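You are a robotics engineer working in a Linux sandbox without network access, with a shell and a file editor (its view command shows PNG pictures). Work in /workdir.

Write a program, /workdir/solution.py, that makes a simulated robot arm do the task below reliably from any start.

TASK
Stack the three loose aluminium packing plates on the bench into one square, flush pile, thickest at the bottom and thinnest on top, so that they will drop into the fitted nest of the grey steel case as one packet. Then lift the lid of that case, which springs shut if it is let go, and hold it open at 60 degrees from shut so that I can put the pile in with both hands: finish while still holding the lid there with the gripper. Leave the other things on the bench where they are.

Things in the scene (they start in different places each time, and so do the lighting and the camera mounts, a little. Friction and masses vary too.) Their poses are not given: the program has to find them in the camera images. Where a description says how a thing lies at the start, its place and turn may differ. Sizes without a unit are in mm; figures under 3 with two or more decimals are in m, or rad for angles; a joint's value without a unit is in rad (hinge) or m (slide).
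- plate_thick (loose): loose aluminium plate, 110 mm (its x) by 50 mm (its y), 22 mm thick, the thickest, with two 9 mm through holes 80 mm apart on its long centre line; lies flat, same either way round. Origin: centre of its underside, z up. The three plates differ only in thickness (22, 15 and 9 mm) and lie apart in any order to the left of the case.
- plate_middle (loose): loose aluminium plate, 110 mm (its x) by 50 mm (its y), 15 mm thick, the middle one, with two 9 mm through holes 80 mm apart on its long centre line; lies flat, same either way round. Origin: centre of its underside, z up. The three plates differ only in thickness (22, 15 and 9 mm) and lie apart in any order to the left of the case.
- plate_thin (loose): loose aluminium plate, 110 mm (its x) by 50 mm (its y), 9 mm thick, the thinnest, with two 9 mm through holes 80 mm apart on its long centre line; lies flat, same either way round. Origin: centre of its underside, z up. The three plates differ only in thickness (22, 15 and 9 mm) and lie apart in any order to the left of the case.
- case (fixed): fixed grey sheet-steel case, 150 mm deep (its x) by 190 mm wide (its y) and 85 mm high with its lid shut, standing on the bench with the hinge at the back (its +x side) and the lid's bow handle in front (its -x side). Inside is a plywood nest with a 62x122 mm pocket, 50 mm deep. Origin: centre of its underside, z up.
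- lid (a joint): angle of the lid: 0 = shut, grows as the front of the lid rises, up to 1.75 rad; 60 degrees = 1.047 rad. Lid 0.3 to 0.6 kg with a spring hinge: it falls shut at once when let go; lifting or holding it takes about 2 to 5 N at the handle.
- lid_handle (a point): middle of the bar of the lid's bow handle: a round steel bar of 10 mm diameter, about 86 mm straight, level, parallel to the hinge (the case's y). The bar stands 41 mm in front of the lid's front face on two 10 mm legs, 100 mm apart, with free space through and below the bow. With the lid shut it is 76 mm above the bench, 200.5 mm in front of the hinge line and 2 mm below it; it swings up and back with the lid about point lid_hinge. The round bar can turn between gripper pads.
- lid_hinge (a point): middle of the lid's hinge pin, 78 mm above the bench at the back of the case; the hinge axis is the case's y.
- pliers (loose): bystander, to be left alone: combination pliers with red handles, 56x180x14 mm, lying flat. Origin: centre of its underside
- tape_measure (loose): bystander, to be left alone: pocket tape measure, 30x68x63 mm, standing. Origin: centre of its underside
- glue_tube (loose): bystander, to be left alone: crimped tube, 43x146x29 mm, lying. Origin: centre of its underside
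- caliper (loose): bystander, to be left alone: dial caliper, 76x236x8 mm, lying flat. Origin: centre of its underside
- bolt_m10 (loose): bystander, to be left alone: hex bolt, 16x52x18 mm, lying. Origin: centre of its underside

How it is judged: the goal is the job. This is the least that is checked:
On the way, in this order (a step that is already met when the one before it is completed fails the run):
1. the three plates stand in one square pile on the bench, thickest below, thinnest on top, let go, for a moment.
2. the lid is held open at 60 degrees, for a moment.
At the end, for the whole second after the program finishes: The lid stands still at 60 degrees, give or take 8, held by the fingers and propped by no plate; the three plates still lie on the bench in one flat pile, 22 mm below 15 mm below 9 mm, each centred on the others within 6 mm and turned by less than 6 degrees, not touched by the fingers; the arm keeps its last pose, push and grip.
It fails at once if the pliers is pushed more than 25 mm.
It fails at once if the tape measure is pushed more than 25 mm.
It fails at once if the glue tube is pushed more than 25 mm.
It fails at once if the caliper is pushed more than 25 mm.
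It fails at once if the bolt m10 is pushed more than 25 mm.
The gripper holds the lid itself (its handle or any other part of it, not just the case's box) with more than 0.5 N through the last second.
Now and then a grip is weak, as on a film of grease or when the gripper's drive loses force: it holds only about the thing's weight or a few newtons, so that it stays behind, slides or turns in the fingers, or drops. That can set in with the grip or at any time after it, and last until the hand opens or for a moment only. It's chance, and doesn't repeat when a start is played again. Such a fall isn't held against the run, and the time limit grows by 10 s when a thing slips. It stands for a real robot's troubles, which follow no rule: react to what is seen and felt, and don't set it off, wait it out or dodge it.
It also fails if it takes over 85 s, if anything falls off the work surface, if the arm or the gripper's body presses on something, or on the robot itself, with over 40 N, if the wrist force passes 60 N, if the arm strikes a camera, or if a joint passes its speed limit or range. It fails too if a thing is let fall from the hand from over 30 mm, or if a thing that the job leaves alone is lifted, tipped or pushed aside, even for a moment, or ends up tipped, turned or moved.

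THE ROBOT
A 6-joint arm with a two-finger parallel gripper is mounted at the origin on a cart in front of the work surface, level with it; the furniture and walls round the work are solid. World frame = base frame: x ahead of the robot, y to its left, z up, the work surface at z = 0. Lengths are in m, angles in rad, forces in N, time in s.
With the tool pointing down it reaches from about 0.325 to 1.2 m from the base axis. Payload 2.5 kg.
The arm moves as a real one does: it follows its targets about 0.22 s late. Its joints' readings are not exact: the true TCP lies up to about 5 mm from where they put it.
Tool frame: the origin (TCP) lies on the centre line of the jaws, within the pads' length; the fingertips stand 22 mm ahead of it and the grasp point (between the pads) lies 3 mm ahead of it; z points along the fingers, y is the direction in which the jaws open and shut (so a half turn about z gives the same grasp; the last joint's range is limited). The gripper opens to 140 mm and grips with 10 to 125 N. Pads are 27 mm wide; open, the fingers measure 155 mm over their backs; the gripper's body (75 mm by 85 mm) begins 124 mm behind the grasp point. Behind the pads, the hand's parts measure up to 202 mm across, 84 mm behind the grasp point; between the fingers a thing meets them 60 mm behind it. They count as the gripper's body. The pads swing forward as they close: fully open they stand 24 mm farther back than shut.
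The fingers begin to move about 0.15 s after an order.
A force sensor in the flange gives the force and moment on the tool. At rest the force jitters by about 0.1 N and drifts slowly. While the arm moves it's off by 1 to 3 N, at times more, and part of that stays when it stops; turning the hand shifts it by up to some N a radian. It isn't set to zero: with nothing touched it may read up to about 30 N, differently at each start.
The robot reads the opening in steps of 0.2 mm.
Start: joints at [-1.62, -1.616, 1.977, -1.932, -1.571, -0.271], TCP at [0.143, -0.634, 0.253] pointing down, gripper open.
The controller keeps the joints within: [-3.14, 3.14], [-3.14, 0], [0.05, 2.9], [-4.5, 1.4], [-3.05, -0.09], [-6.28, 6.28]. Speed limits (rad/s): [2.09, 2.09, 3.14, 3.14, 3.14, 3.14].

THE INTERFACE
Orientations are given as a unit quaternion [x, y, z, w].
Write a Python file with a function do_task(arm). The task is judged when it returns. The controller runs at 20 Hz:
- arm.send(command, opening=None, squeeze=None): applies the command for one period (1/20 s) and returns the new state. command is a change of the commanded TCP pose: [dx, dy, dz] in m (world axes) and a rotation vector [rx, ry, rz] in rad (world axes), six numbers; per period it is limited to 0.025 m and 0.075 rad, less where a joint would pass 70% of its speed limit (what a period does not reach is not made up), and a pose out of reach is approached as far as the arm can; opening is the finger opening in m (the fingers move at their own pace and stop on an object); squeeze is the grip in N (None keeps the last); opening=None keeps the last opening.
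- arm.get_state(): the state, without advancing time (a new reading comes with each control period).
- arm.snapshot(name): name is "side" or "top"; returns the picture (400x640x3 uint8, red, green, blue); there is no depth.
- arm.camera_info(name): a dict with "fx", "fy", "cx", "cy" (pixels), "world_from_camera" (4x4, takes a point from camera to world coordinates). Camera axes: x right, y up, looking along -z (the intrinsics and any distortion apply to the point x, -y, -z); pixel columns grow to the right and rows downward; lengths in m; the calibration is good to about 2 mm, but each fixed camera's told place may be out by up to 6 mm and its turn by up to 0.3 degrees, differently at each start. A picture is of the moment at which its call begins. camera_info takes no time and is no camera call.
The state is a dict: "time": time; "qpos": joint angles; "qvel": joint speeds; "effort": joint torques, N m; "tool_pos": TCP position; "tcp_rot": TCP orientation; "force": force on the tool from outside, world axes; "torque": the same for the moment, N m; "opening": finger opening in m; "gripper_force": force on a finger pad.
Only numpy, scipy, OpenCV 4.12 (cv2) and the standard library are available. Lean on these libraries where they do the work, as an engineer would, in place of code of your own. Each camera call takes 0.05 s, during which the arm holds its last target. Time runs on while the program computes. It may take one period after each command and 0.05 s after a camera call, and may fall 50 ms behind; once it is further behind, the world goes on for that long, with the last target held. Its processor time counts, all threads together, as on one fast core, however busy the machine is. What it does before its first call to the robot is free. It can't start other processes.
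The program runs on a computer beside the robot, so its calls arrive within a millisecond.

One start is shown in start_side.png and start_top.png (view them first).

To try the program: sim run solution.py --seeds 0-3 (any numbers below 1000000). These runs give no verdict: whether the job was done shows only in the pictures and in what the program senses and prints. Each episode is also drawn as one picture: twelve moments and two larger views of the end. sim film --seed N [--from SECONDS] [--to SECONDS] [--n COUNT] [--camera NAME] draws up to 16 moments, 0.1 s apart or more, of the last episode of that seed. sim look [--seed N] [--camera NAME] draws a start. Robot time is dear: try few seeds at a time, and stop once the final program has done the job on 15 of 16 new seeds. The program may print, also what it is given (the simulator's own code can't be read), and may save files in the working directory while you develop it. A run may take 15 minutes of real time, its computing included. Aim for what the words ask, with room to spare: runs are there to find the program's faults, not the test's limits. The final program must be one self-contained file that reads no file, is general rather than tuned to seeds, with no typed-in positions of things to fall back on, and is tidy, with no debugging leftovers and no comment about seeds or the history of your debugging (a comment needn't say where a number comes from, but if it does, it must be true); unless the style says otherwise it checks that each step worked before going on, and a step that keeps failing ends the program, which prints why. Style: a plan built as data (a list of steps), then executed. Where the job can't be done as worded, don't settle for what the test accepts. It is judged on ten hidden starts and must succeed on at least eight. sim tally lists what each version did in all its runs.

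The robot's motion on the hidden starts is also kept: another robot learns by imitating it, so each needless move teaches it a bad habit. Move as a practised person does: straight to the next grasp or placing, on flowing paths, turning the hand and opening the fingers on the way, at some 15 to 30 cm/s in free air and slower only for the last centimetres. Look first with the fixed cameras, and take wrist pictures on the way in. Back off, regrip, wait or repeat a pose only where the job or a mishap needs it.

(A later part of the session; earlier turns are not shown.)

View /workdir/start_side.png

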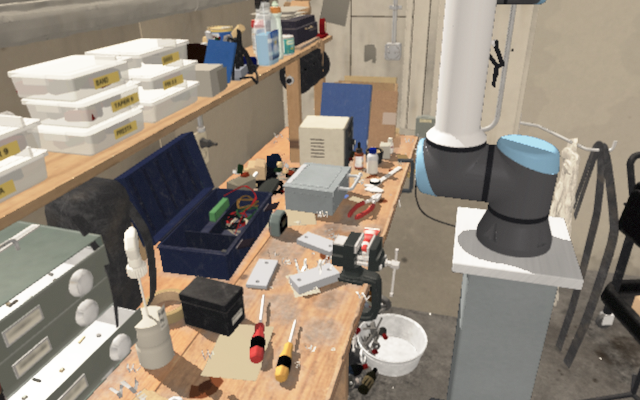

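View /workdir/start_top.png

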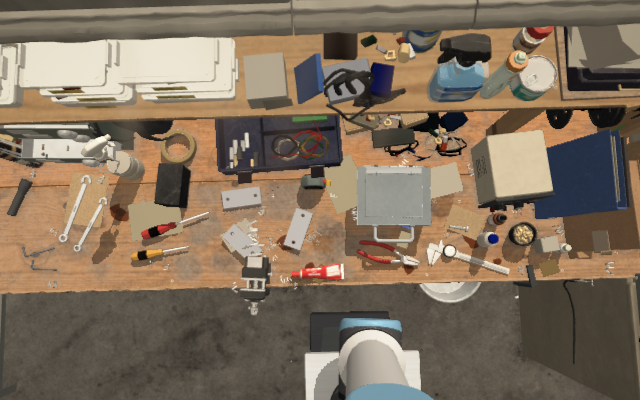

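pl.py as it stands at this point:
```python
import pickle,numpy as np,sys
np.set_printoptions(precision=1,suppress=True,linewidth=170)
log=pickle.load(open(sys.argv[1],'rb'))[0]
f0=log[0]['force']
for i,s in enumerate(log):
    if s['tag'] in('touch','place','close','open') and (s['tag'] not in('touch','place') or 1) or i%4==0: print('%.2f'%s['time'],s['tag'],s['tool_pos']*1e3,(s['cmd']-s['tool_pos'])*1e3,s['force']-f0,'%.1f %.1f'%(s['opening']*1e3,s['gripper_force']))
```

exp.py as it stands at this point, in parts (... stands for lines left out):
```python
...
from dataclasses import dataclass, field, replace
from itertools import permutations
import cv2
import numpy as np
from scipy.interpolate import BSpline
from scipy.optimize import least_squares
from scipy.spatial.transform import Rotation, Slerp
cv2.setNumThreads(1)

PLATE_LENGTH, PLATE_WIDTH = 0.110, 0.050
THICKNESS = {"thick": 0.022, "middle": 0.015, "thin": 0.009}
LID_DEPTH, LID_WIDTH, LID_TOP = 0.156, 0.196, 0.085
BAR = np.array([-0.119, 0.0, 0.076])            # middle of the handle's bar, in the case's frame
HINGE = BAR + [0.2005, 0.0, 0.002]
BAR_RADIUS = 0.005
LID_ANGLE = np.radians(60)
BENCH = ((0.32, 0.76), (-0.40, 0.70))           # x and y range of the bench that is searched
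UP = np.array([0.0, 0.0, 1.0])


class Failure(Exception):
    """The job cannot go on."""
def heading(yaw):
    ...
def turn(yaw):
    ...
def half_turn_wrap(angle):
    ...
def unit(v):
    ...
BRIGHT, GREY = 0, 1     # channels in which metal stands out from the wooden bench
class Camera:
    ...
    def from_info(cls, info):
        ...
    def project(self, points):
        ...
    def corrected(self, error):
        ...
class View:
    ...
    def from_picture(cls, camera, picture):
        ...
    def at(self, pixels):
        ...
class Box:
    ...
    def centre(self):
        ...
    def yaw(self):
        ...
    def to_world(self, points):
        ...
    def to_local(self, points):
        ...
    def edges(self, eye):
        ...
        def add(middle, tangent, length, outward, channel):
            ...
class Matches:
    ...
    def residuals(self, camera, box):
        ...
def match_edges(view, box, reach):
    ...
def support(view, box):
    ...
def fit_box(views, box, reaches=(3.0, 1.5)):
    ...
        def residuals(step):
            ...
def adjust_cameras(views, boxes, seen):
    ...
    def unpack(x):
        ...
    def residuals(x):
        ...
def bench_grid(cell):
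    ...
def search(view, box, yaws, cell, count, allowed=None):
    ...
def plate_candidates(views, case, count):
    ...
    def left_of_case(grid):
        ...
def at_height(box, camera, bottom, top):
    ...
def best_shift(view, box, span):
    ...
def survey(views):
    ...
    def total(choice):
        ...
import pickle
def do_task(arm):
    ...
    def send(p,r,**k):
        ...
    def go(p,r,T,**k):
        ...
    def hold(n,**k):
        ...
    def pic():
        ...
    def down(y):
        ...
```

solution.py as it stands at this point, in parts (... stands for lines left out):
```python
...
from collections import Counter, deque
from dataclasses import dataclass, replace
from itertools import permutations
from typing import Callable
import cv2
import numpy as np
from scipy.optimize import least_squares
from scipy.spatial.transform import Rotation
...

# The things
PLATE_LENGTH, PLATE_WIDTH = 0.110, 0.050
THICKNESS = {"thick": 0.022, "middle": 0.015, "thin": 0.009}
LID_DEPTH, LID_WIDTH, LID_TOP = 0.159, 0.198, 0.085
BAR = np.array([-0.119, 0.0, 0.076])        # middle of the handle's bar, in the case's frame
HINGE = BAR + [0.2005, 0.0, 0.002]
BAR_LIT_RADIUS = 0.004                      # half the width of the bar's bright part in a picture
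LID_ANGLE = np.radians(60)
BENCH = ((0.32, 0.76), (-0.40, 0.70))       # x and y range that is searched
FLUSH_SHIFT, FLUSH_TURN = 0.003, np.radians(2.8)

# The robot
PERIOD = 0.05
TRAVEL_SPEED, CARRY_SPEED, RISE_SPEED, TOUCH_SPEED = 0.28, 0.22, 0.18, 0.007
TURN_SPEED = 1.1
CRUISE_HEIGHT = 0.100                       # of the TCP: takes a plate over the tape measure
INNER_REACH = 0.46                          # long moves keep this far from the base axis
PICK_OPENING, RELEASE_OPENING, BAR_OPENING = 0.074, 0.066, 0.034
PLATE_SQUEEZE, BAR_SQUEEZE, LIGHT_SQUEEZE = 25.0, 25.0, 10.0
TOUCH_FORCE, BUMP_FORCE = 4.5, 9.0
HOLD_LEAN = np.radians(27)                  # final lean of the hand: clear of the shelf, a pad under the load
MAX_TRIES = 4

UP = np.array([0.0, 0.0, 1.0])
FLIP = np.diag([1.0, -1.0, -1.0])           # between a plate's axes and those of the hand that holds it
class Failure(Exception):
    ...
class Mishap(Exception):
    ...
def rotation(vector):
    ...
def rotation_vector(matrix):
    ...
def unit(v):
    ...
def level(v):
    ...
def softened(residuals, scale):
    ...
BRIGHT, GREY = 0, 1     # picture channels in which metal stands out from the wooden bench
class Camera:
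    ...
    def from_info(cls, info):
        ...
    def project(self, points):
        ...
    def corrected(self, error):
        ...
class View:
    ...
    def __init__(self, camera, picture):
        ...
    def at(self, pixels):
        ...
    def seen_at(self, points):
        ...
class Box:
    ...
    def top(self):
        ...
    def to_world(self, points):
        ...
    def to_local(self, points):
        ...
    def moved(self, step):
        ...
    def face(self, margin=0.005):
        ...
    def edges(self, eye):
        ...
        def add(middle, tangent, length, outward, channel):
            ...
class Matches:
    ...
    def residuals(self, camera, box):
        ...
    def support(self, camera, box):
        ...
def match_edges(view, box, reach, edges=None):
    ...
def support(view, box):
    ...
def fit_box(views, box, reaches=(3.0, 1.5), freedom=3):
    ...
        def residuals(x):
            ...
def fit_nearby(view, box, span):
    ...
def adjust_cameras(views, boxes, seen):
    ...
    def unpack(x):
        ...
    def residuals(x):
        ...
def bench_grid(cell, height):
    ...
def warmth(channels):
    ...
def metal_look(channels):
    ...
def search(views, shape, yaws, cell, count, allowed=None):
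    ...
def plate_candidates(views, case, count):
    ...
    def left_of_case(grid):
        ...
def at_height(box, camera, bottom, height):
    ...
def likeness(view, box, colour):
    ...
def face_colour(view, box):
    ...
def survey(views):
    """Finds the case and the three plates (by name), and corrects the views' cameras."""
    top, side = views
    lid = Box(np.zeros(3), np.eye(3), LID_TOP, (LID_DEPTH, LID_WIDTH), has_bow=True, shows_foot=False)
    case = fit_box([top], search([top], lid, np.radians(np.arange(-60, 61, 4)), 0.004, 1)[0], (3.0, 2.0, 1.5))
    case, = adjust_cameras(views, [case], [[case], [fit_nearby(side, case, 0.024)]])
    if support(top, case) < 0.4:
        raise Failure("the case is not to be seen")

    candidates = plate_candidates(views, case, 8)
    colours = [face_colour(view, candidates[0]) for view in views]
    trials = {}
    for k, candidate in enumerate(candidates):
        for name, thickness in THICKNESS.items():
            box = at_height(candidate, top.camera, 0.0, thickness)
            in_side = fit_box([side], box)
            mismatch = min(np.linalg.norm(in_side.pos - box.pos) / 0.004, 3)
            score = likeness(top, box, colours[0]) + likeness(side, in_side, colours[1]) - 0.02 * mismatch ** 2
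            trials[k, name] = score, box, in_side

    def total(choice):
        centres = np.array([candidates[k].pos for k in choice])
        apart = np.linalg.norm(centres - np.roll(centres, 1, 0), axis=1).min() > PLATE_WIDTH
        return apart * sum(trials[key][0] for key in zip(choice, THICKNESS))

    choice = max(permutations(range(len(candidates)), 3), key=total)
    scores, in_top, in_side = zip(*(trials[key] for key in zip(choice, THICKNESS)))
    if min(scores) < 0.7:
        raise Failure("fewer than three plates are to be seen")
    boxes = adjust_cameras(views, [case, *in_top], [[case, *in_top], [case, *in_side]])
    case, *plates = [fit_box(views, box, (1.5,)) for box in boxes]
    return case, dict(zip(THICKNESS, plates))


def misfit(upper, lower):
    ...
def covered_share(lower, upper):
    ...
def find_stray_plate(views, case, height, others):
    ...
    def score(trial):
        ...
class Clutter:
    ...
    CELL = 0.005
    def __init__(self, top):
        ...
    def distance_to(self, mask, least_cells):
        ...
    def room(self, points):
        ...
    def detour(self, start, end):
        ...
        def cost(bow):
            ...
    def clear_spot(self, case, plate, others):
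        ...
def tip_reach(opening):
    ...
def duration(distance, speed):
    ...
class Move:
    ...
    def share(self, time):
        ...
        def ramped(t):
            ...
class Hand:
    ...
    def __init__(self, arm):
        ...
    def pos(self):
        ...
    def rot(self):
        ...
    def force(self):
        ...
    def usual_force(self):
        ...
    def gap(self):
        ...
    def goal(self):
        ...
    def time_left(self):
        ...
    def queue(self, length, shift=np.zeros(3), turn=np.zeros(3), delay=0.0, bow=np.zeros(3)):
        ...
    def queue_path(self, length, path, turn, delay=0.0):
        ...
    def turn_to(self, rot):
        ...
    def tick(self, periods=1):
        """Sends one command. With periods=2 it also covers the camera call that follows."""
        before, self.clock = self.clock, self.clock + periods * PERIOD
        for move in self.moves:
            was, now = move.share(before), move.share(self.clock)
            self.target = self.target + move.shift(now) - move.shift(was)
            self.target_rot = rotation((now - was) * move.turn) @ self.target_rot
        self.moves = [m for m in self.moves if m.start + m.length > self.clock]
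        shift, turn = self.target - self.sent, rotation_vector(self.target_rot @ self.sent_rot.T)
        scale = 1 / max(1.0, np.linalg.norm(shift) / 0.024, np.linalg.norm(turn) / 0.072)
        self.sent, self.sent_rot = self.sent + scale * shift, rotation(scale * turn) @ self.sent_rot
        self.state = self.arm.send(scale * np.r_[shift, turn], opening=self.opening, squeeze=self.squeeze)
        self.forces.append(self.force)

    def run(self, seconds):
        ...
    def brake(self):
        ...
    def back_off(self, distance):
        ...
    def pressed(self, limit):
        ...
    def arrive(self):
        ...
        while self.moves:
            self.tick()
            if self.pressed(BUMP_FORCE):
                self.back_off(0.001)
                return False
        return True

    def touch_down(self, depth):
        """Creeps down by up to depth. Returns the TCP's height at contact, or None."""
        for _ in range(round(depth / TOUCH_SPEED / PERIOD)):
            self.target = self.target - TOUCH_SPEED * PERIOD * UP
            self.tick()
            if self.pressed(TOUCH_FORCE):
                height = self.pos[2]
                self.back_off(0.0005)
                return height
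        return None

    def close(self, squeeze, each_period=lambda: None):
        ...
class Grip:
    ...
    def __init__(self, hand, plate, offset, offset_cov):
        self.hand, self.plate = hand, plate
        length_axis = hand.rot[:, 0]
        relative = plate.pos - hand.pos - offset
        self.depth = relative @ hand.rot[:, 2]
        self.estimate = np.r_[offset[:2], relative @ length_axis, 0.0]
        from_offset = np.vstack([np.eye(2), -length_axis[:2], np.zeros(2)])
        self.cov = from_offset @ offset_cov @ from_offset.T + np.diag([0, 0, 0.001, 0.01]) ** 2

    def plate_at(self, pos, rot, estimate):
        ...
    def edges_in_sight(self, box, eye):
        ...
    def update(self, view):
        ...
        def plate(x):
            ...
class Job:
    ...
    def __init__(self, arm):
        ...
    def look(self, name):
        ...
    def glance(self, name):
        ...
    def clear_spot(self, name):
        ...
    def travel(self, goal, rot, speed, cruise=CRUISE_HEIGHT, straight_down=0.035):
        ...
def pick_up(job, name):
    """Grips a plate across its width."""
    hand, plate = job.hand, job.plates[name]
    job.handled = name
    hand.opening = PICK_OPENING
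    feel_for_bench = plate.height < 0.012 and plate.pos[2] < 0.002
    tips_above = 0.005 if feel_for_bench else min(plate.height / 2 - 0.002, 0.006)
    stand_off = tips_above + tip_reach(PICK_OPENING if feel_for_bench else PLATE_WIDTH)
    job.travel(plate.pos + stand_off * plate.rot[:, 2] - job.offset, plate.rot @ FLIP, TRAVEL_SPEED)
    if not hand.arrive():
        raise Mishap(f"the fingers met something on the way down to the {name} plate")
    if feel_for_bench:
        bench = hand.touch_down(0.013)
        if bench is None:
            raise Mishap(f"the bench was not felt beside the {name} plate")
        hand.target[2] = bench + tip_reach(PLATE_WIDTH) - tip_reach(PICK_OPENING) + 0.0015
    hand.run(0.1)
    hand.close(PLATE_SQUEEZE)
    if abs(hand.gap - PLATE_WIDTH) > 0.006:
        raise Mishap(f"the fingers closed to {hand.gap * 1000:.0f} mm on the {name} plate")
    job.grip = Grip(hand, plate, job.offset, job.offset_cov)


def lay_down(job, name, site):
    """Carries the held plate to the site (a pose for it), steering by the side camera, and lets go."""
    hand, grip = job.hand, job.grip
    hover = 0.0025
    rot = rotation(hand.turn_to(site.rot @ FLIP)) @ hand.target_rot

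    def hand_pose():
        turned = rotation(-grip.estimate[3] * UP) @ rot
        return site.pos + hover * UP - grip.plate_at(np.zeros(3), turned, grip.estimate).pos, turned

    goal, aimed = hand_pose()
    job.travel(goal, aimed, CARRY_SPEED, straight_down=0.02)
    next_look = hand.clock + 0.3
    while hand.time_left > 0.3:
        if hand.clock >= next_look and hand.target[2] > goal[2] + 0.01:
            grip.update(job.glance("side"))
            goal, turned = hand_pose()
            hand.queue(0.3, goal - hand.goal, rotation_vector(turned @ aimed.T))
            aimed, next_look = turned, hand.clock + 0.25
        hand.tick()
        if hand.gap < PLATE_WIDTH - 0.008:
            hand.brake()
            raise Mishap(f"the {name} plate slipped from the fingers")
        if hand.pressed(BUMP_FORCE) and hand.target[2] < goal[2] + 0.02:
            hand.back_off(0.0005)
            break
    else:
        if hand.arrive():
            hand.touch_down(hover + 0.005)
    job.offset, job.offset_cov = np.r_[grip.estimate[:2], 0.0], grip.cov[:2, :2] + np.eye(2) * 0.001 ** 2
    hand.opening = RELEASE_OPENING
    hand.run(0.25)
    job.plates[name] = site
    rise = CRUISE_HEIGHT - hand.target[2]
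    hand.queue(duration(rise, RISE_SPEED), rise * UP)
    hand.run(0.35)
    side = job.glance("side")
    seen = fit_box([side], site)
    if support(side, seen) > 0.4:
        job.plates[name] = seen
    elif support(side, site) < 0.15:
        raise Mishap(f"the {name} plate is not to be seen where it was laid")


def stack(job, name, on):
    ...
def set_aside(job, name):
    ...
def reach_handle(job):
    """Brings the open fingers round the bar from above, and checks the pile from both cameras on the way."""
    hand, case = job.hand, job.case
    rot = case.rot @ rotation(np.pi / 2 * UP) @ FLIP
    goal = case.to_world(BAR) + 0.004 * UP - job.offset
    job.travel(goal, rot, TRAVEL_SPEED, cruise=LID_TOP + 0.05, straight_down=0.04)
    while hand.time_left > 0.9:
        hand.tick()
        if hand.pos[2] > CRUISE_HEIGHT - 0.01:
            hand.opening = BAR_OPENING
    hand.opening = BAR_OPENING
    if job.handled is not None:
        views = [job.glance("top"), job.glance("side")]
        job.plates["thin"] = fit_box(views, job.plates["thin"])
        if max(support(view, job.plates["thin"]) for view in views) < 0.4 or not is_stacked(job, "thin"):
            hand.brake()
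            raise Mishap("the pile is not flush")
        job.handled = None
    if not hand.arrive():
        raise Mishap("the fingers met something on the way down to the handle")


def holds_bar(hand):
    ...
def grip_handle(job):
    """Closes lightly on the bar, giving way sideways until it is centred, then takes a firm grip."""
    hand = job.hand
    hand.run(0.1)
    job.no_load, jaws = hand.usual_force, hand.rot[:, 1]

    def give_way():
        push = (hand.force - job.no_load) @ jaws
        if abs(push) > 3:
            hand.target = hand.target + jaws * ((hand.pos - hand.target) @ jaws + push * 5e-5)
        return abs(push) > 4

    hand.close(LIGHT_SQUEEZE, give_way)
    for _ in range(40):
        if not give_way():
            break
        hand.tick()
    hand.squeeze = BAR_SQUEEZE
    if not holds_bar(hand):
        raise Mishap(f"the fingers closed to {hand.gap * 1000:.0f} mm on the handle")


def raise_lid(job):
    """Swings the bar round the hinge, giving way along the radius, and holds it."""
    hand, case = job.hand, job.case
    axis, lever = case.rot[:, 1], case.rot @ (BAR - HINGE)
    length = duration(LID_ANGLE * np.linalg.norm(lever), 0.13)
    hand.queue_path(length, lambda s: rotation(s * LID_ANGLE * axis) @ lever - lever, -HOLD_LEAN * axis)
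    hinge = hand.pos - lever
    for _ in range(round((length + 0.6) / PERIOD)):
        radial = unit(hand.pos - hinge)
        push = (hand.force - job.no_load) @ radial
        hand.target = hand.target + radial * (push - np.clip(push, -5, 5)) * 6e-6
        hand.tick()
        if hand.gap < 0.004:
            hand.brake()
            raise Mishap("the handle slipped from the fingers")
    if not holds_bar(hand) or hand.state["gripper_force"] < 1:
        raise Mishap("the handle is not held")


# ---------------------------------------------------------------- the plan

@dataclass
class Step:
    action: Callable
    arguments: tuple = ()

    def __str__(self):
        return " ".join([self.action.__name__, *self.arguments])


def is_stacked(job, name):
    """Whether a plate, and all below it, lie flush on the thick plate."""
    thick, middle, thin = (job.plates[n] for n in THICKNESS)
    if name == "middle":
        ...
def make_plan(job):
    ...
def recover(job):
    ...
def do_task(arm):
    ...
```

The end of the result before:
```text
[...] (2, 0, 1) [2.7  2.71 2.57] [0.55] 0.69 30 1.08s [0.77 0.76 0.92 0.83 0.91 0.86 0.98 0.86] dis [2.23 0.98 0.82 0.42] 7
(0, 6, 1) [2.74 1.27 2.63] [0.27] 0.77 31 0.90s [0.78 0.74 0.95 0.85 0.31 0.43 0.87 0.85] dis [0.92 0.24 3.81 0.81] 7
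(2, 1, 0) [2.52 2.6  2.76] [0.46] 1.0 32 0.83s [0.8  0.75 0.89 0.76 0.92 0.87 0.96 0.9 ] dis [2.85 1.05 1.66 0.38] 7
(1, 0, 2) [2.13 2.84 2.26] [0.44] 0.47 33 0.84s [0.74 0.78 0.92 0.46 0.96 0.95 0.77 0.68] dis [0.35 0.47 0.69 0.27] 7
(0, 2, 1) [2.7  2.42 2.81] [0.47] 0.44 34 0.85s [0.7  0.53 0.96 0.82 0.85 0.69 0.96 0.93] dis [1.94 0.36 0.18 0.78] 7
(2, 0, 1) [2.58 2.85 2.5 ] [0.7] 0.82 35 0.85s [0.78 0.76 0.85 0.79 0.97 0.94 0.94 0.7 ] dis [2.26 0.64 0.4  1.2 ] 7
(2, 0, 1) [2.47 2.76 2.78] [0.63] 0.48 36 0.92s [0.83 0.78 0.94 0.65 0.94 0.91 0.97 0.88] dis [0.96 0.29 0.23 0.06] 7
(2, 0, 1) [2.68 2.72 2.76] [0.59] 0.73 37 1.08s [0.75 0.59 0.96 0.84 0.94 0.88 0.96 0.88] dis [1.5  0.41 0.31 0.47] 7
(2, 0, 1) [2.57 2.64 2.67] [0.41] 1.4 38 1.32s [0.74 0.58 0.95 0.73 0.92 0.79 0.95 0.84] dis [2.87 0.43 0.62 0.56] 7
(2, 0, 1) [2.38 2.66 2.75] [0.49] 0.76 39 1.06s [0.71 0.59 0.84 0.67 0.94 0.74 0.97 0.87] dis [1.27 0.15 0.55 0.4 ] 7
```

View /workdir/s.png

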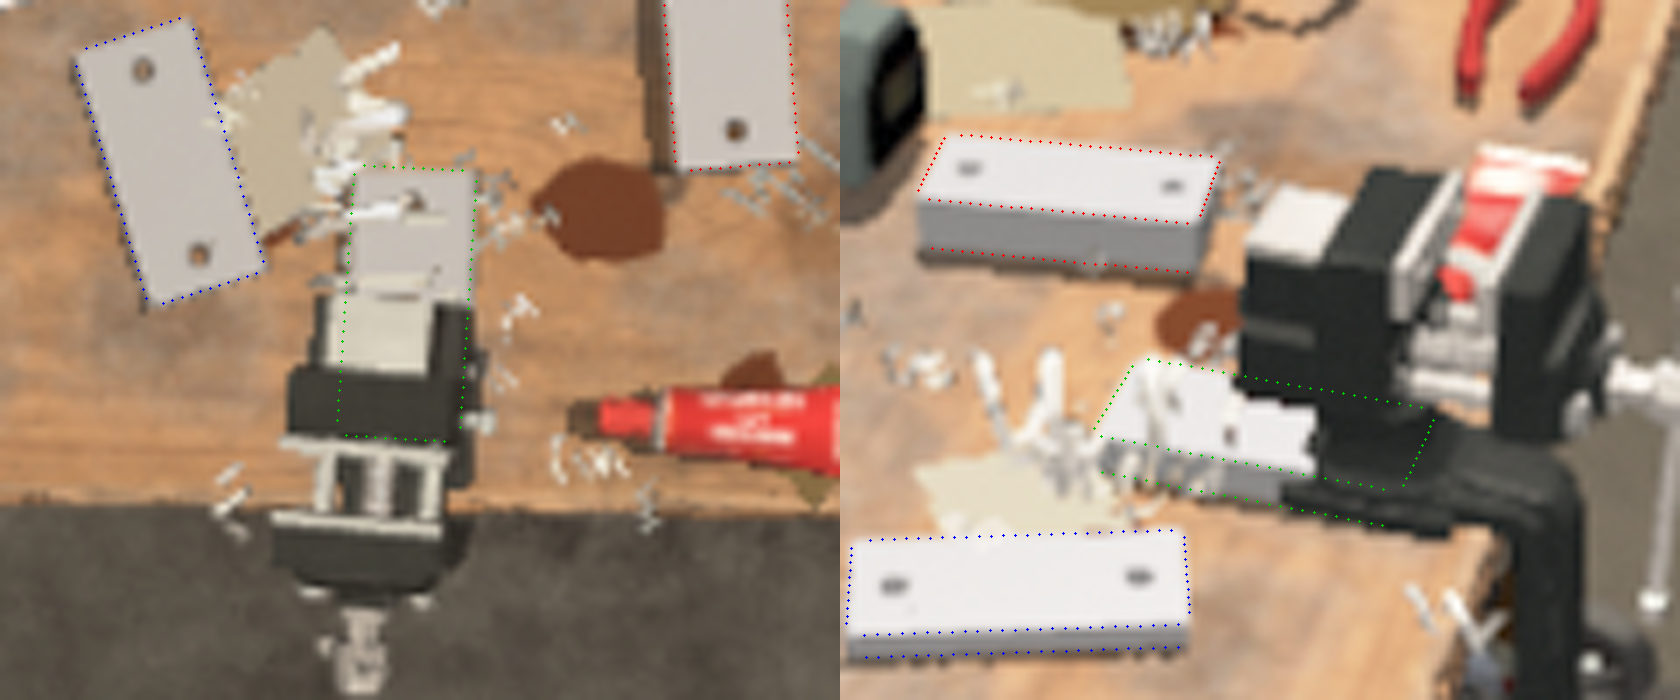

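```bash
cd /workdir; sed -i 's/plate_candidates(views, case, 8)/plate_candidates(views, case, 10)/; s/np.diag(\[0, 0, 0.001, 0.01\])/np.diag([0, 0, 0.0015, 0.01])/' solution.py; mkdir -p logs; cat > tail.py <<'E'

import pickle as _p, os as _o
_do=do_task; _L=[]; _P=[]; _J=[]
np.set_printoptions(precision=1,suppress=True,linewidth=170)
class _A:
    def __init__(s,a): s.a=a; s.tag=''
    def send(s,c,**k):
        st=s.a.send(c,**k); _L.append(dict(st,tag=s.tag,c=np.array(c))); return st
    def snapshot(s,n):
        st=s.a.get_state(); im=s.a.snapshot(n); _P.append((n,st,im,s.tag)); return im
    def __getattr__(s,n): return getattr(s.a,n)
def _wrap(f):
    def g(job,*a):
        if not _J:_J.append(job)
        job.arm.tag=f.__name__; t=job.hand.state['time']; n=len(_L); f0=job.hand.force
        try: return f(job,*a)
        finally:
            F=np.array([s['force'] for s in _L[n:]]+[f0])-np.median([s['force'] for s in _L[-200:]],0)
            print('%5.1f-%5.1f'%(t,job.hand.state['time']),f.__name__,*a,'Fmax %.0f gap %.1f'%(np.linalg.norm(F,axis=1).max(),job.hand.gap*1e3),
               *(['off',job.offset[:2]*1e3,'err',job.plates['thick'].to_local(job.plates[a[0]].pos)*1e3,'mis %.2f'%misfit(job.plates[a[0]],replace(job.plates['thick'],height=job.plates[a[0]].pos[2]))] if f.__name__=='stack' else []))
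    g.__name__=f.__name__; return g
for _n in 'pick_up stack set_aside reach_handle grip_handle raise_lid recover'.split(): globals()[_n]=_wrap(globals()[_n])
_u=Grip.update; _G=[]
def _upd(s,v):
    _u(s,v); b=s.plate_at(s.hand.pos,s.hand.rot,s.estimate); _G.append((len(_P)-1,b.to_world(s.edges_in_sight(b,v.camera.pos)[:,:3]),s.estimate.copy()))
    if VERB: print('   ',s.estimate*[1e3,1e3,1e3,57.3],np.sqrt(np.diag(s.cov))*[1e3,1e3,1e3,57.3],'sup %.2f z %.0f'%(support(v,b),b.pos[2]*1e3))
Grip.update=_upd
VERB=int(open('verb').read())
def do_task(arm):
    a=_A(arm)
    try:
        _do(a); j=_J[0]; a.tag='end'; v=[j.look('top'),j.look('side')]
        for w in v:
            b=fit_box([w],j.plates['thin']); print('final thin vs thick',j.plates['thick'].to_local(b.pos)*1e3,'%.2f'%support(w,b),end='; ')
        print('total %.1f'%arm.get_state()['time'])
    finally:
        j=_J[0]
        _p.dump(dict(L=_L,P=_P,G=_G,cams={k:vars(c) for k,c in j.cameras.items()},case=vars(j.case),plates={k:vars(c) for k,c in j.plates.items()}),open('logs/%.0f_%.0f.pkl'%(j.case.pos[0]*1e3,-j.case.pos[1]*1e3),'wb'))
        print('log %.0f_%.0f'%(j.case.pos[0]*1e3,-j.case.pos[1]*1e3))
E
cat > run.sh <<'E'
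echo ${2:-0} > verb; cat solution.py tail.py > dbg.py; sim run dbg.py --seeds $1
E
sh run.sh 8-9 1
```

```text
seed 8: ran (27.65 s, 2.0 s of it while the program computed)
  peaks (forces smoothed over 0.04 s; joint_speed as a share of its limit): {'wrist_N': 12.47, 'joint_speed': 0.31}
  printed:
      0.7-  5.8 pick_up middle Fmax 12 gap 48.7
      5.8-  6.6 stack middle thick Fmax 12 gap 66.0 off [0. 0.] err [ 0.6 10.2 22. ] mis 3.39
    stack middle thick: the middle plate is not flush on the pile
      6.6-  8.9 recover Fmax 3 gap 74.1
      8.9- 12.3 pick_up middle Fmax 13 gap 48.7
     12.3- 13.0 stack middle thick Fmax 13 gap 66.0 off [0. 0.] err [ 1.  10.1 22. ] mis 3.39
    stack middle thick: the middle plate is not flush on the pile
     13.0- 15.4 recover Fmax 3 gap 74.1
     15.4- 18.7 pick_up middle Fmax 12 gap 48.7
     18.7- 19.4 stack middle thick Fmax 12 gap 66.0 off [0. 0.] err [ 1.2 10.1 22. ] mis 3.40
    stack middle thick: the middle plate is not flush on the pile
     19.4- 21.8 recover Fmax 3 gap 74.1
     21.8- 25.4 pick_up middle Fmax 12 gap 48.7
     25.4- 26.2 stack middle thick Fmax 12 gap 66.0 off [0. 0.] err [ 1.1 10.1 22. ] mis 3.39
    stack middle thick: the middle plate is not flush on the pile
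    Stopped: 'stack middle thick' failed 4 times.
    final thin vs thick [-155.4   -0.4   -0. ] 0.96; final thin vs thick [-156.    -0.8   -0. ] 0.54; total 26.4
    log 579_124
seed 9: stopped at 26.80 s: the force at the wrist passed 60 N (26.8 s, 1.03 s of it while the program computed)
  peaks (forces smoothed over 0.04 s; joint_speed as a share of its limit): {'wrist_N': 60.57, 'joint_speed': 0.43}
  printed:
      0.8-  5.8 pick_up middle Fmax 10 gap 48.7
      5.8-  6.6 stack middle thick Fmax 10 gap 66.0 off [0. 0.] err [ 1.3 12.1 22. ] mis 4.05
    stack middle thick: the middle plate is not flush on the pile
      6.6-  9.0 recover Fmax 3 gap 74.1
      9.0- 12.3 pick_up middle Fmax 9 gap 48.5
        [ 1.5 -1.9  0.4 -0.2] [3.3 2.6 4.2 0.5] sup 0.54 z 14
        [ 2.3 -1.5  0.8 -0.4] [3.1 2.6 4.  0.5] sup 0.50 z 62
        [ 6.2  1.3  5.5 -0.5] [2.1 2.1 2.9 0.5] sup 0.48 z 74
        [ 7.7  2.5  7.5 -0.5] [1.1 1.5 1.8 0.5] sup 0.45 z 66
     12.3- 15.4 stack middle thick Fmax 13 gap 66.0 off [7.7 2.5] err [-0.3  0.8 22. ] mis 0.36
     15.4- 19.0 pick_up thin Fmax 26 gap 48.5
        [ 7.5  2.4  0.1 -0. ] [0.5 1.6 1.7 0.5] sup 0.61 z 28
        [ 7.5  2.4  0.  -0.1] [0.4 1.6 1.7 0.4] sup 0.59 z 73
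        [ 7.8  2.2  0.1 -0.1] [0.4 1.6 1.7 0.4] sup 0.59 z 79
        [ 7.7  2.1  0.3 -0.1] [0.4 1.6 1.7 0.4] sup 0.55 z 79
        [ 7.6  2.2  0.5 -0.1] [0.4 1.6 1.6 0.4] sup 0.47 z 79
     19.0- 22.9 stack thin middle Fmax 15 gap 66.0 off [7.6 2.2] err [-0.8  1.  37. ] mis 0.42
     22.9- 25.0 reach_handle Fmax 3 gap 34.0
     25.0- 25.6 grip_handle Fmax 12 gap 9.2
     25.6- 26.8 raise_lid Fmax 63 gap 8.1
    log 598_102
seed 8 drawn, picture: /workdir/pics/film_44_8.png
seed 9 drawn, picture: /workdir/pics/film_44_9.png
2 run
```

```bash
cd /workdir; cat > pl.py <<'E'
import pickle,numpy as np,sys
np.set_printoptions(precision=1,suppress=True,linewidth=170)
d=pickle.load(open('logs/%s.pkl'%sys.argv[1],'rb'));L=d['L']
f0=np.median([s['force'] for s in L],0)
for s in L:
    if float(sys.argv[2])<=s['time']<=float(sys.argv[3]): print('%.2f'%s['time'],s['tag'],s['tool_pos']*1e3,s['c'][:3]*1e3,s['force']-f0,'%.1f %.1f'%(s['opening']*1e3,s['gripper_force']))
E
cat > gv.py <<'E'
import pickle,sys,cv2,numpy as np
from solution import Camera
o=[]
for n in sys.argv[1:]:
  d=pickle.load(open('logs/%s.pkl'%n,'rb'));cam=Camera(**d['cams']['side'])
  for i,P,e in d['G']:
    uv=cam.project(P);c=np.rint(uv.mean(0)).astype(int)-[45,35]
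    im=cv2.resize(d['P'][i][2][c[1]:c[1]+70,c[0]:c[0]+90,::-1],None,fx=4,fy=4,interpolation=cv2.INTER_CUBIC)
    for p in uv: cv2.circle(im,tuple(((p-c+.5)*4).astype(int).tolist()),0,(0,0,255),1)
    o.append(im)
o+=[o[0]*0]*(-len(o)%5)
cv2.imwrite('s.png',np.vstack([np.hstack(o[i:i+5]) for i in range(0,len(o),5)]))
E
python3 pl.py 598_102 24.7 27; python3 pl.py 598_102 5.2 6; python3 gv.py 598_102
```

View /workdir/s.png

```text
24.73 reach_handle [ 480.9 -148.7  115.9] [ 0.   0.  -5.8] [1.4 2.  0.7] 34.0 0.0
24.78 reach_handle [ 480.8 -149.1  110.1] [ 0.   0.  -4.6] [-0.   1.6  0.2] 34.0 0.0
24.83 reach_handle [ 480.8 -149.3  104.2] [ 0.   0.  -3.2] [ 0.3  2.1 -0.6] 34.0 0.0
24.88 reach_handle [ 480.7 -149.5   98.7] [ 0.   0.  -1.9] [ 0.6  1.7 -1. ] 34.0 0.0
24.93 reach_handle [ 480.7 -149.5   93.7] [ 0.   0.  -0.8] [-0.5  1.  -0.9] 34.0 0.0
24.98 reach_handle [ 480.5 -149.5   89.6] [ 0.   0.  -0.2] [ 0.7  1.5 -0.3] 34.0 0.0
25.03 reach_handle [ 480.5 -149.5   86.5] [ 0.  0. -0.] [ 0.6  1.4 -0.2] 34.0 0.0
25.08 grip_handle [ 480.4 -149.5   84.3] [0. 0. 0.] [0.3 1.5 0.1] 34.0 0.0
25.13 grip_handle [ 480.4 -149.5   82.7] [0. 0. 0.] [0.3 1.9 0.5] 34.0 0.0
25.18 grip_handle [ 480.4 -149.5   81.7] [0. 0. 0.] [0.4 1.5 0.8] 34.0 0.0
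25.23 grip_handle [ 480.4 -149.5   81.1] [0. 0. 0.] [0.7 1.4 0.4] 34.0 0.0
25.28 grip_handle [ 480.5 -149.6   80.7] [0. 0. 0.] [0.7 1.2 0.5] 34.0 0.0
25.33 grip_handle [ 480.5 -149.6   80.4] [0. 0. 0.] [0.5 1.3 0.6] 24.1 0.0
25.38 grip_handle [ 480.5 -149.6   80.3] [0. 0. 0.] [0.6 1.  0.7] 11.7 2.3
25.43 grip_handle [ 481.3 -149.4   80.5] [0. 0. 0.] [ 9.   6.6 -0.1] 9.2 11.2
25.48 grip_handle [ 481.2 -149.3   80.4] [ 1.2  0.5 -0. ] [10.2  6.8  0.3] 9.2 11.3
25.53 grip_handle [ 481.3 -149.3   80.4] [ 0.  0. -0.] [8.7 6.2 0.3] 9.2 11.3
25.58 grip_handle [ 481.4 -149.2   80.3] [ 0.  0. -0.] [5.6 4.8 1.1] 9.2 11.3
25.63 grip_handle [ 481.5 -149.2   80.2] [-0.1 -0.   0. ] [3.5 4.  1.7] 9.2 11.3
25.68 raise_lid [ 481.5 -149.1   80.1] [-0.  -0.   0.1] [1.7 3.2 2.2] 8.1 32.8
25.73 raise_lid [ 481.5 -149.1   80.1] [-0.  -0.   0.6] [0.7 2.  2.4] 8.1 32.8
25.78 raise_lid [ 481.6 -149.1   80.1] [-0.  -0.   1.5] [0.2 2.  2.1] 8.1 32.8
25.83 raise_lid [ 481.6 -149.1   80.3] [0.  0.  2.6] [0.3 1.7 0.6] 8.1 32.7
25.88 raise_lid [ 481.5 -149.1   80.8] [0.1 0.  3.9] [ 1.4 -0.4 -2.9] 8.1 32.4
25.93 raise_lid [ 481.5 -149.1   81.8] [0.2 0.1 5. ] [ 1.9 -1.  -4.4] 8.1 32.3
25.98 raise_lid [ 481.5 -149.1   83.7] [0.4 0.2 5.9] [ 1.5 -1.4 -3.8] 8.1 32.3
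26.03 raise_lid [ 481.5 -149.1   86.4] [0.6 0.3 6.4] [ 0.1 -2.5 -5. ] 8.1 32.2
26.08 raise_lid [ 481.6 -149.1   90.1] [0.8 0.3 6.4] [-0.5 -3.4 -5.9] 8.1 32.1
26.13 raise_lid [ 481.8 -149.    94.5] [1.  0.4 6.4] [-2.  -5.1 -6.2] 8.1 32.1
26.18 raise_lid [ 482.1 -148.8   99.6] [1.2 0.5 6.4] [-4.4 -5.3 -4.3] 8.1 32.0
26.23 raise_lid [ 482.6 -148.7  105.1] [1.4 0.6 6.3] [-7.8 -5.9 -4.3] 8.1 32.0
26.28 raise_lid [ 483.2 -148.4  110.9] [1.5 0.6 6.3] [-10.6  -7.   -2.7] 8.1 31.9
26.33 raise_lid [ 484.1 -148.1  116.8] [1.7 0.7 6.2] [-12.4  -8.6  -1.4] 8.1 31.9
26.38 raise_lid [ 485.1 -147.7  122.9] [1.9 0.8 6.2] [-16.9 -10.1  -1.3] 8.1 32.0
26.43 raise_lid [ 486.2 -147.2  128.9] [2.  0.9 6.1] [-21.  -10.9   0.4] 8.1 32.1
26.48 raise_lid [ 487.5 -146.7  135. ] [2.2 0.9 6. ] [-24.5 -11.6   3.7] 8.1 32.3
26.53 raise_lid [ 489.  -146.1  141.1] [2.4 1.  6. ] [-28.9 -14.2   6.7] 8.1 32.5
26.58 raise_lid [ 490.7 -145.5  147.2] [2.5 1.  5.9] [-34.5 -13.5   7.2] 8.1 32.8
26.63 raise_lid [ 492.5 -144.7  153.2] [2.7 1.1 5.8] [-39.  -13.8  10.5] 8.1 33.1
26.68 raise_lid [ 494.5 -144.   159.2] [2.8 1.2 5.7] [-43.8 -15.5  13.5] 8.1 33.5
26.73 raise_lid [ 496.7 -143.1  165.1] [2.9 1.2 5.6] [-50.7 -15.3  15.9] 8.1 34.0
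26.78 raise_lid [ 499.1 -142.2  171. ] [3.1 1.3 5.5] [-56.9 -16.   21.5] 8.1 34.6
5.24 pick_up [559.9 269.3  41.3] [ 0.   0.  -1.1] [-0.1 -0.3 -0.3] 74.1 0.0
5.29 pick_up [559.9 269.6  36.8] [ 0.   0.  -0.3] [-0.  -0.9 -0.4] 74.1 0.0
5.34 pick_up [559.8 269.7  33.1] [ 0.  0. -0.] [-0.  -1.  -0.7] 74.1 0.0
5.39 pick_up [559.8 269.8  30.5] [0. 0. 0.] [ 0.2 -0.3 -0.2] 74.1 0.0
5.44 pick_up [559.8 269.9  28.7] [0. 0. 0.] [-0.4 -0.3 -0.4] 74.1 0.0
5.49 pick_up [559.8 270.   27.5] [0. 0. 0.] [-1.3 -0.7 -0.2] 74.1 0.0
5.54 pick_up [559.8 270.   26.8] [0. 0. 0.] [-0.4 -0.7  0.2] 74.1 0.0
5.59 pick_up [559.9 270.   26.3] [0. 0. 0.] [-0.8 -1.   0.3] 74.1 0.0
5.64 pick_up [559.9 270.1  26. ] [0. 0. 0.] [-0.9 -0.2  0.2] 64.1 0.0
5.69 pick_up [559.9 270.1  25.8] [0. 0. 0.] [-1.6  0.7  0.4] 51.7 0.0
5.74 pick_up [560.3 270.1  26. ] [0. 0. 0.] [-2.7 -1.4  7.5] 48.7 24.9
5.79 pick_up [560.3 270.1  26. ] [0. 0. 0.] [-2.5 -1.3  8.9] 48.7 25.1
5.84 pick_up [560.3 270.1  26. ] [0. 0. 0.] [-2.7 -1.4  9.5] 48.7 25.1
5.89 stack [560.3 270.1  26. ] [0.  0.  0.1] [-3.1 -1.8  9.4] 48.7 25.1
5.94 stack [560.3 270.2  26. ] [0.4 0.1 0.9] [-2.9 -1.3  9.5] 48.7 25.1
5.99 stack [560.4 270.2  26. ] [0. 0. 0.] [-1.5 -0.9  6.1] 48.7 24.8
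```

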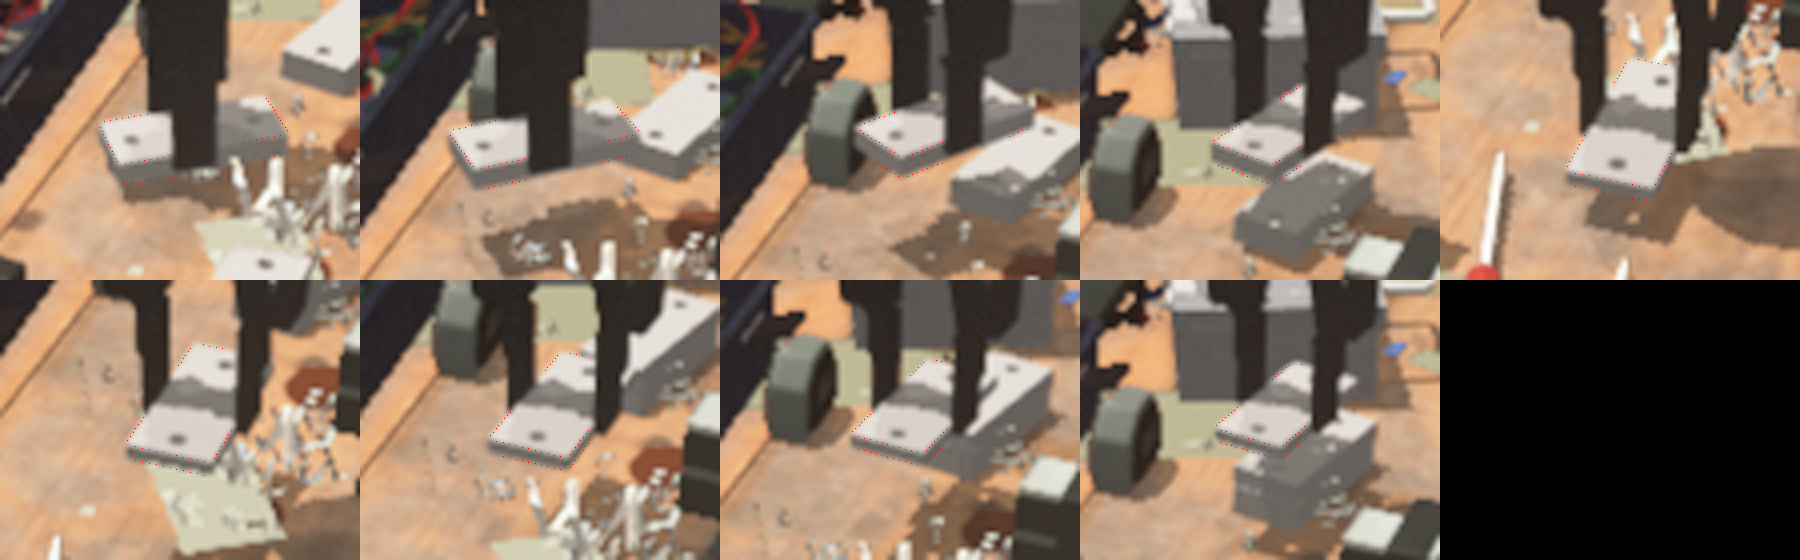

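```bash
cd /workdir; python3 - <<'E'
s=open('solution.py').read()
a=s.index('def raise_lid');b=s.index('# ------',a)
s=s[:a]+'''def raise_lid(job):
    """Swings the bar round the hinge, giving way along the radius, and holds it."""
    hand, case = job.hand, job.case
    axis, lever = case.rot[:, 1], case.rot @ (BAR - HINGE)
    hinge = hand.pos - lever

    def path(share):
        """The bar's arc, less the way that the bar rolls towards the tip of the loaded pad."""
        rolled = BAR_RADIUS * share * (LID_ANGLE + HOLD_LEAN)
        return rotation(share * LID_ANGLE * axis) @ lever - lever + rolled * rotation(-share * HOLD_LEAN * axis) @ UP

    hand.queue_path(duration(LID_ANGLE * np.linalg.norm(lever), LID_SPEED), path, -HOLD_LEAN * axis)
    hand.queue(0.5, delay=hand.time_left)       # lets the arm come to rest
    deadline = hand.state["time"] + 3 * hand.time_left
    while hand.moves:
        radial = unit(hand.pos - hinge)
        push = (hand.force - job.no_load) @ radial
        hand.target = hand.target + radial * (push - np.clip(push, -1, 6)) * 1e-5
        hand.tick(1 if abs(push) < 25 else 0)
        if hand.gap < 0.004:
            hand.brake()
            raise Mishap("the handle slipped from the fingers")
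        if hand.state["time"] > deadline:
            raise Failure("the lid is jammed")
    if not holds_bar(hand):
        raise Mishap("the handle is not held")


'''+s[b:]
s=s.replace("BAR_LIT_RADIUS = 0.004 ","BAR_RADIUS = 0.005\nBAR_LIT_RADIUS = 0.004 ")
s=s.replace("RISE_SPEED, TOUCH_SPEED = 0.28, 0.22, 0.18, 0.007","RISE_SPEED, LID_SPEED, TOUCH_SPEED = 0.28, 0.22, 0.18, 0.12, 0.007")
s=s.replace("25.0, 25.0, 10.0","25.0, 20.0, 10.0")
s=s.replace("case.to_world(BAR) + 0.004 * UP - job.offset","case.to_world(BAR) - job.offset")
s=s.replace('''        """Sends one command. With periods=2 it also covers the camera call that follows."""''','''        """Sends one command that advances the moves by so many periods."""''')
s=s.replace('''    def touch_down(self, depth):
        """Creeps down by up to depth. Returns the TCP's height at contact, or None."""''','''    def touch_down(self, depth, rebound):
        """Creeps down by up to depth, and stays rebound above what it touches. False if it feels nothing."""''')
s=s.replace('''                height = self.pos[2]
                self.back_off(0.0005)
                return height
        return None''','''                self.back_off(rebound)
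                return True
        return False''')
a=s.index("    if feel_for_bench:\n");b=s.index("    hand.run(0.1)",a)
s=s[:a]+'''    swing = tip_reach(PLATE_WIDTH) - tip_reach(PICK_OPENING)
    if feel_for_bench and not hand.touch_down(0.013, rebound=swing + 0.0015):
        raise Mishap(f"the bench was not felt beside the {name} plate")
'''+s[b:]
a=s.index("    while hand.time_left > 0.3:");b=s.index("    job.offset, job.offset_cov = np.r_",a)
s=s[:a]+'''    while hand.moves:
        if hand.clock >= next_look and hand.time_left > 0.35:
            grip.update(job.glance("side"))
            goal, turned = hand_pose()
            hand.queue(0.3, goal - hand.goal, rotation_vector(turned @ aimed.T))
            aimed, next_look = turned, hand.clock + 0.25
        hand.tick()
        if hand.gap < PLATE_WIDTH - 0.008:
            hand.brake()
            raise Mishap(f"the {name} plate slipped from the fingers")
        if hand.time_left < 0.5 and hand.pos[2] < goal[2] + 0.025 and hand.pressed(BUMP_FORCE):
            hand.back_off(0.0005)
            break
    else:
        if not hand.touch_down(hover + 0.005, rebound=0.0005):
            job.plates[name] = site
            raise Mishap(f"the {name} plate was not felt to touch down")
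'''+s[b:]
open('solution.py','w').write(s)
E
sh run.sh 8-11 0
```

```text
seed 8: ran (22.77 s, 0.92 s of it while the program computed)
  peaks (forces smoothed over 0.04 s; joint_speed as a share of its limit): {'wrist_N': 41.4, 'joint_speed': 0.48}
  printed:
      1.0-  6.2 pick_up middle Fmax 12 gap 48.7
      6.2-  9.1 stack middle thick Fmax 14 gap 66.0 off [ 1.6 -1.8] err [-0.7 -1.1 22. ] mis 0.43
      9.1- 12.6 pick_up thin Fmax 46 gap 48.5
     12.6- 15.8 stack thin middle Fmax 13 gap 66.0 off [ 1.8 -5.8] err [ 1.2 -1.1 37. ] mis 0.76
     15.8- 18.2 reach_handle Fmax 3 gap 34.0
     18.2- 18.7 grip_handle Fmax 3 gap 9.2
     18.7- 21.4 raise_lid Fmax 20 gap 8.6
    The plates are stacked and the lid is held open.
    final thin vs thick [-0.6 -0.7 37. ] 0.82; final thin vs thick [ 0.2 -1.2 37. ] 0.96; total 21.5
    log 579_124
seed 9: ran (23.13 s, 0.78 s of it while the program computed)
  peaks (forces smoothed over 0.04 s; joint_speed as a share of its limit): {'wrist_N': 18.97, 'joint_speed': 0.43}
  printed:
      0.9-  5.9 pick_up middle Fmax 10 gap 48.7
      5.9-  9.0 stack middle thick Fmax 12 gap 66.0 off [5.8 0.7] err [-0.3 -0.5 22. ] mis 0.51
      9.0- 12.6 pick_up thin Fmax 22 gap 48.5
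     12.6- 16.5 stack thin middle Fmax 16 gap 66.0 off [7.4 1.7] err [-0.2 -0.1 37. ] mis 0.06
     16.5- 18.6 reach_handle Fmax 2 gap 34.0
     18.6- 19.1 grip_handle Fmax 6 gap 9.2
     19.1- 21.7 raise_lid Fmax 16 gap 8.6
    The plates are stacked and the lid is held open.
    final thin vs thick [-0.5 -0.1 37. ] 0.93; final thin vs thick [-0.2 -0.2 37. ] 0.83; total 21.8
    log 598_102
seed 10: ran (23.49 s, 0.69 s of it while the program computed)
  peaks (forces smoothed over 0.04 s; joint_speed as a share of its limit): {'wrist_N': 21.89, 'joint_speed': 0.47}
  printed:
      0.8-  6.2 pick_up middle Fmax 10 gap 48.7
      6.2-  9.5 stack middle thick Fmax 13 gap 66.0 off [4.7 1.9] err [ 0.  0. 22.] mis 0.00
      9.5- 12.9 pick_up thin Fmax 26 gap 48.5
     12.9- 16.1 stack thin middle Fmax 12 gap 66.0 off [4.2 3. ] err [ 0.  0. 37.] mis 0.00
     16.1- 18.8 reach_handle Fmax 4 gap 34.0
     18.8- 19.4 grip_handle Fmax 18 gap 9.4
     19.4- 22.1 raise_lid Fmax 19 gap 8.5
    The plates are stacked and the lid is held open.
    final thin vs thick [-0.2  0.1 37. ] 0.76; final thin vs thick [ 0.4 -0.3 37. ] 0.96; total 22.2
    log 591_128
seed 11: ran (23.09 s, 0.54 s of it while the program computed)
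  peaks (forces smoothed over 0.04 s; joint_speed as a share of its limit): {'wrist_N': 34.19, 'joint_speed': 0.3}
  printed:
      0.6-  4.8 pick_up middle Fmax 11 gap 48.5
      4.8-  8.4 stack middle thick Fmax 13 gap 66.0 off [4.6 3.7] err [ 0.  0. 22.] mis 0.00
      8.4- 11.9 pick_up thin Fmax 39 gap 48.5
     11.9- 15.4 stack thin middle Fmax 11 gap 66.0 off [6.9 0.8] err [ 0.9  2.1 37. ] mis 0.74
     15.4- 18.3 reach_handle Fmax 3 gap 34.0
     18.3- 19.0 grip_handle Fmax 20 gap 9.6
     19.0- 21.7 raise_lid Fmax 18 gap 8.5
    The plates are stacked and the lid is held open.
    final thin vs thick [ 2.   1.6 37. ] 0.73; final thin vs thick [ 0.5  2.1 37. ] 0.58; total 21.8
    log 588_136
seed 8 drawn, picture: /workdir/pics/film_48_8.png
seed 9 drawn, picture: /workdir/pics/film_48_9.png
seed 10 drawn, picture: /workdir/pics/film_48_10.png
seed 11 drawn, picture: /workdir/pics/film_48_11.png
4 run
```

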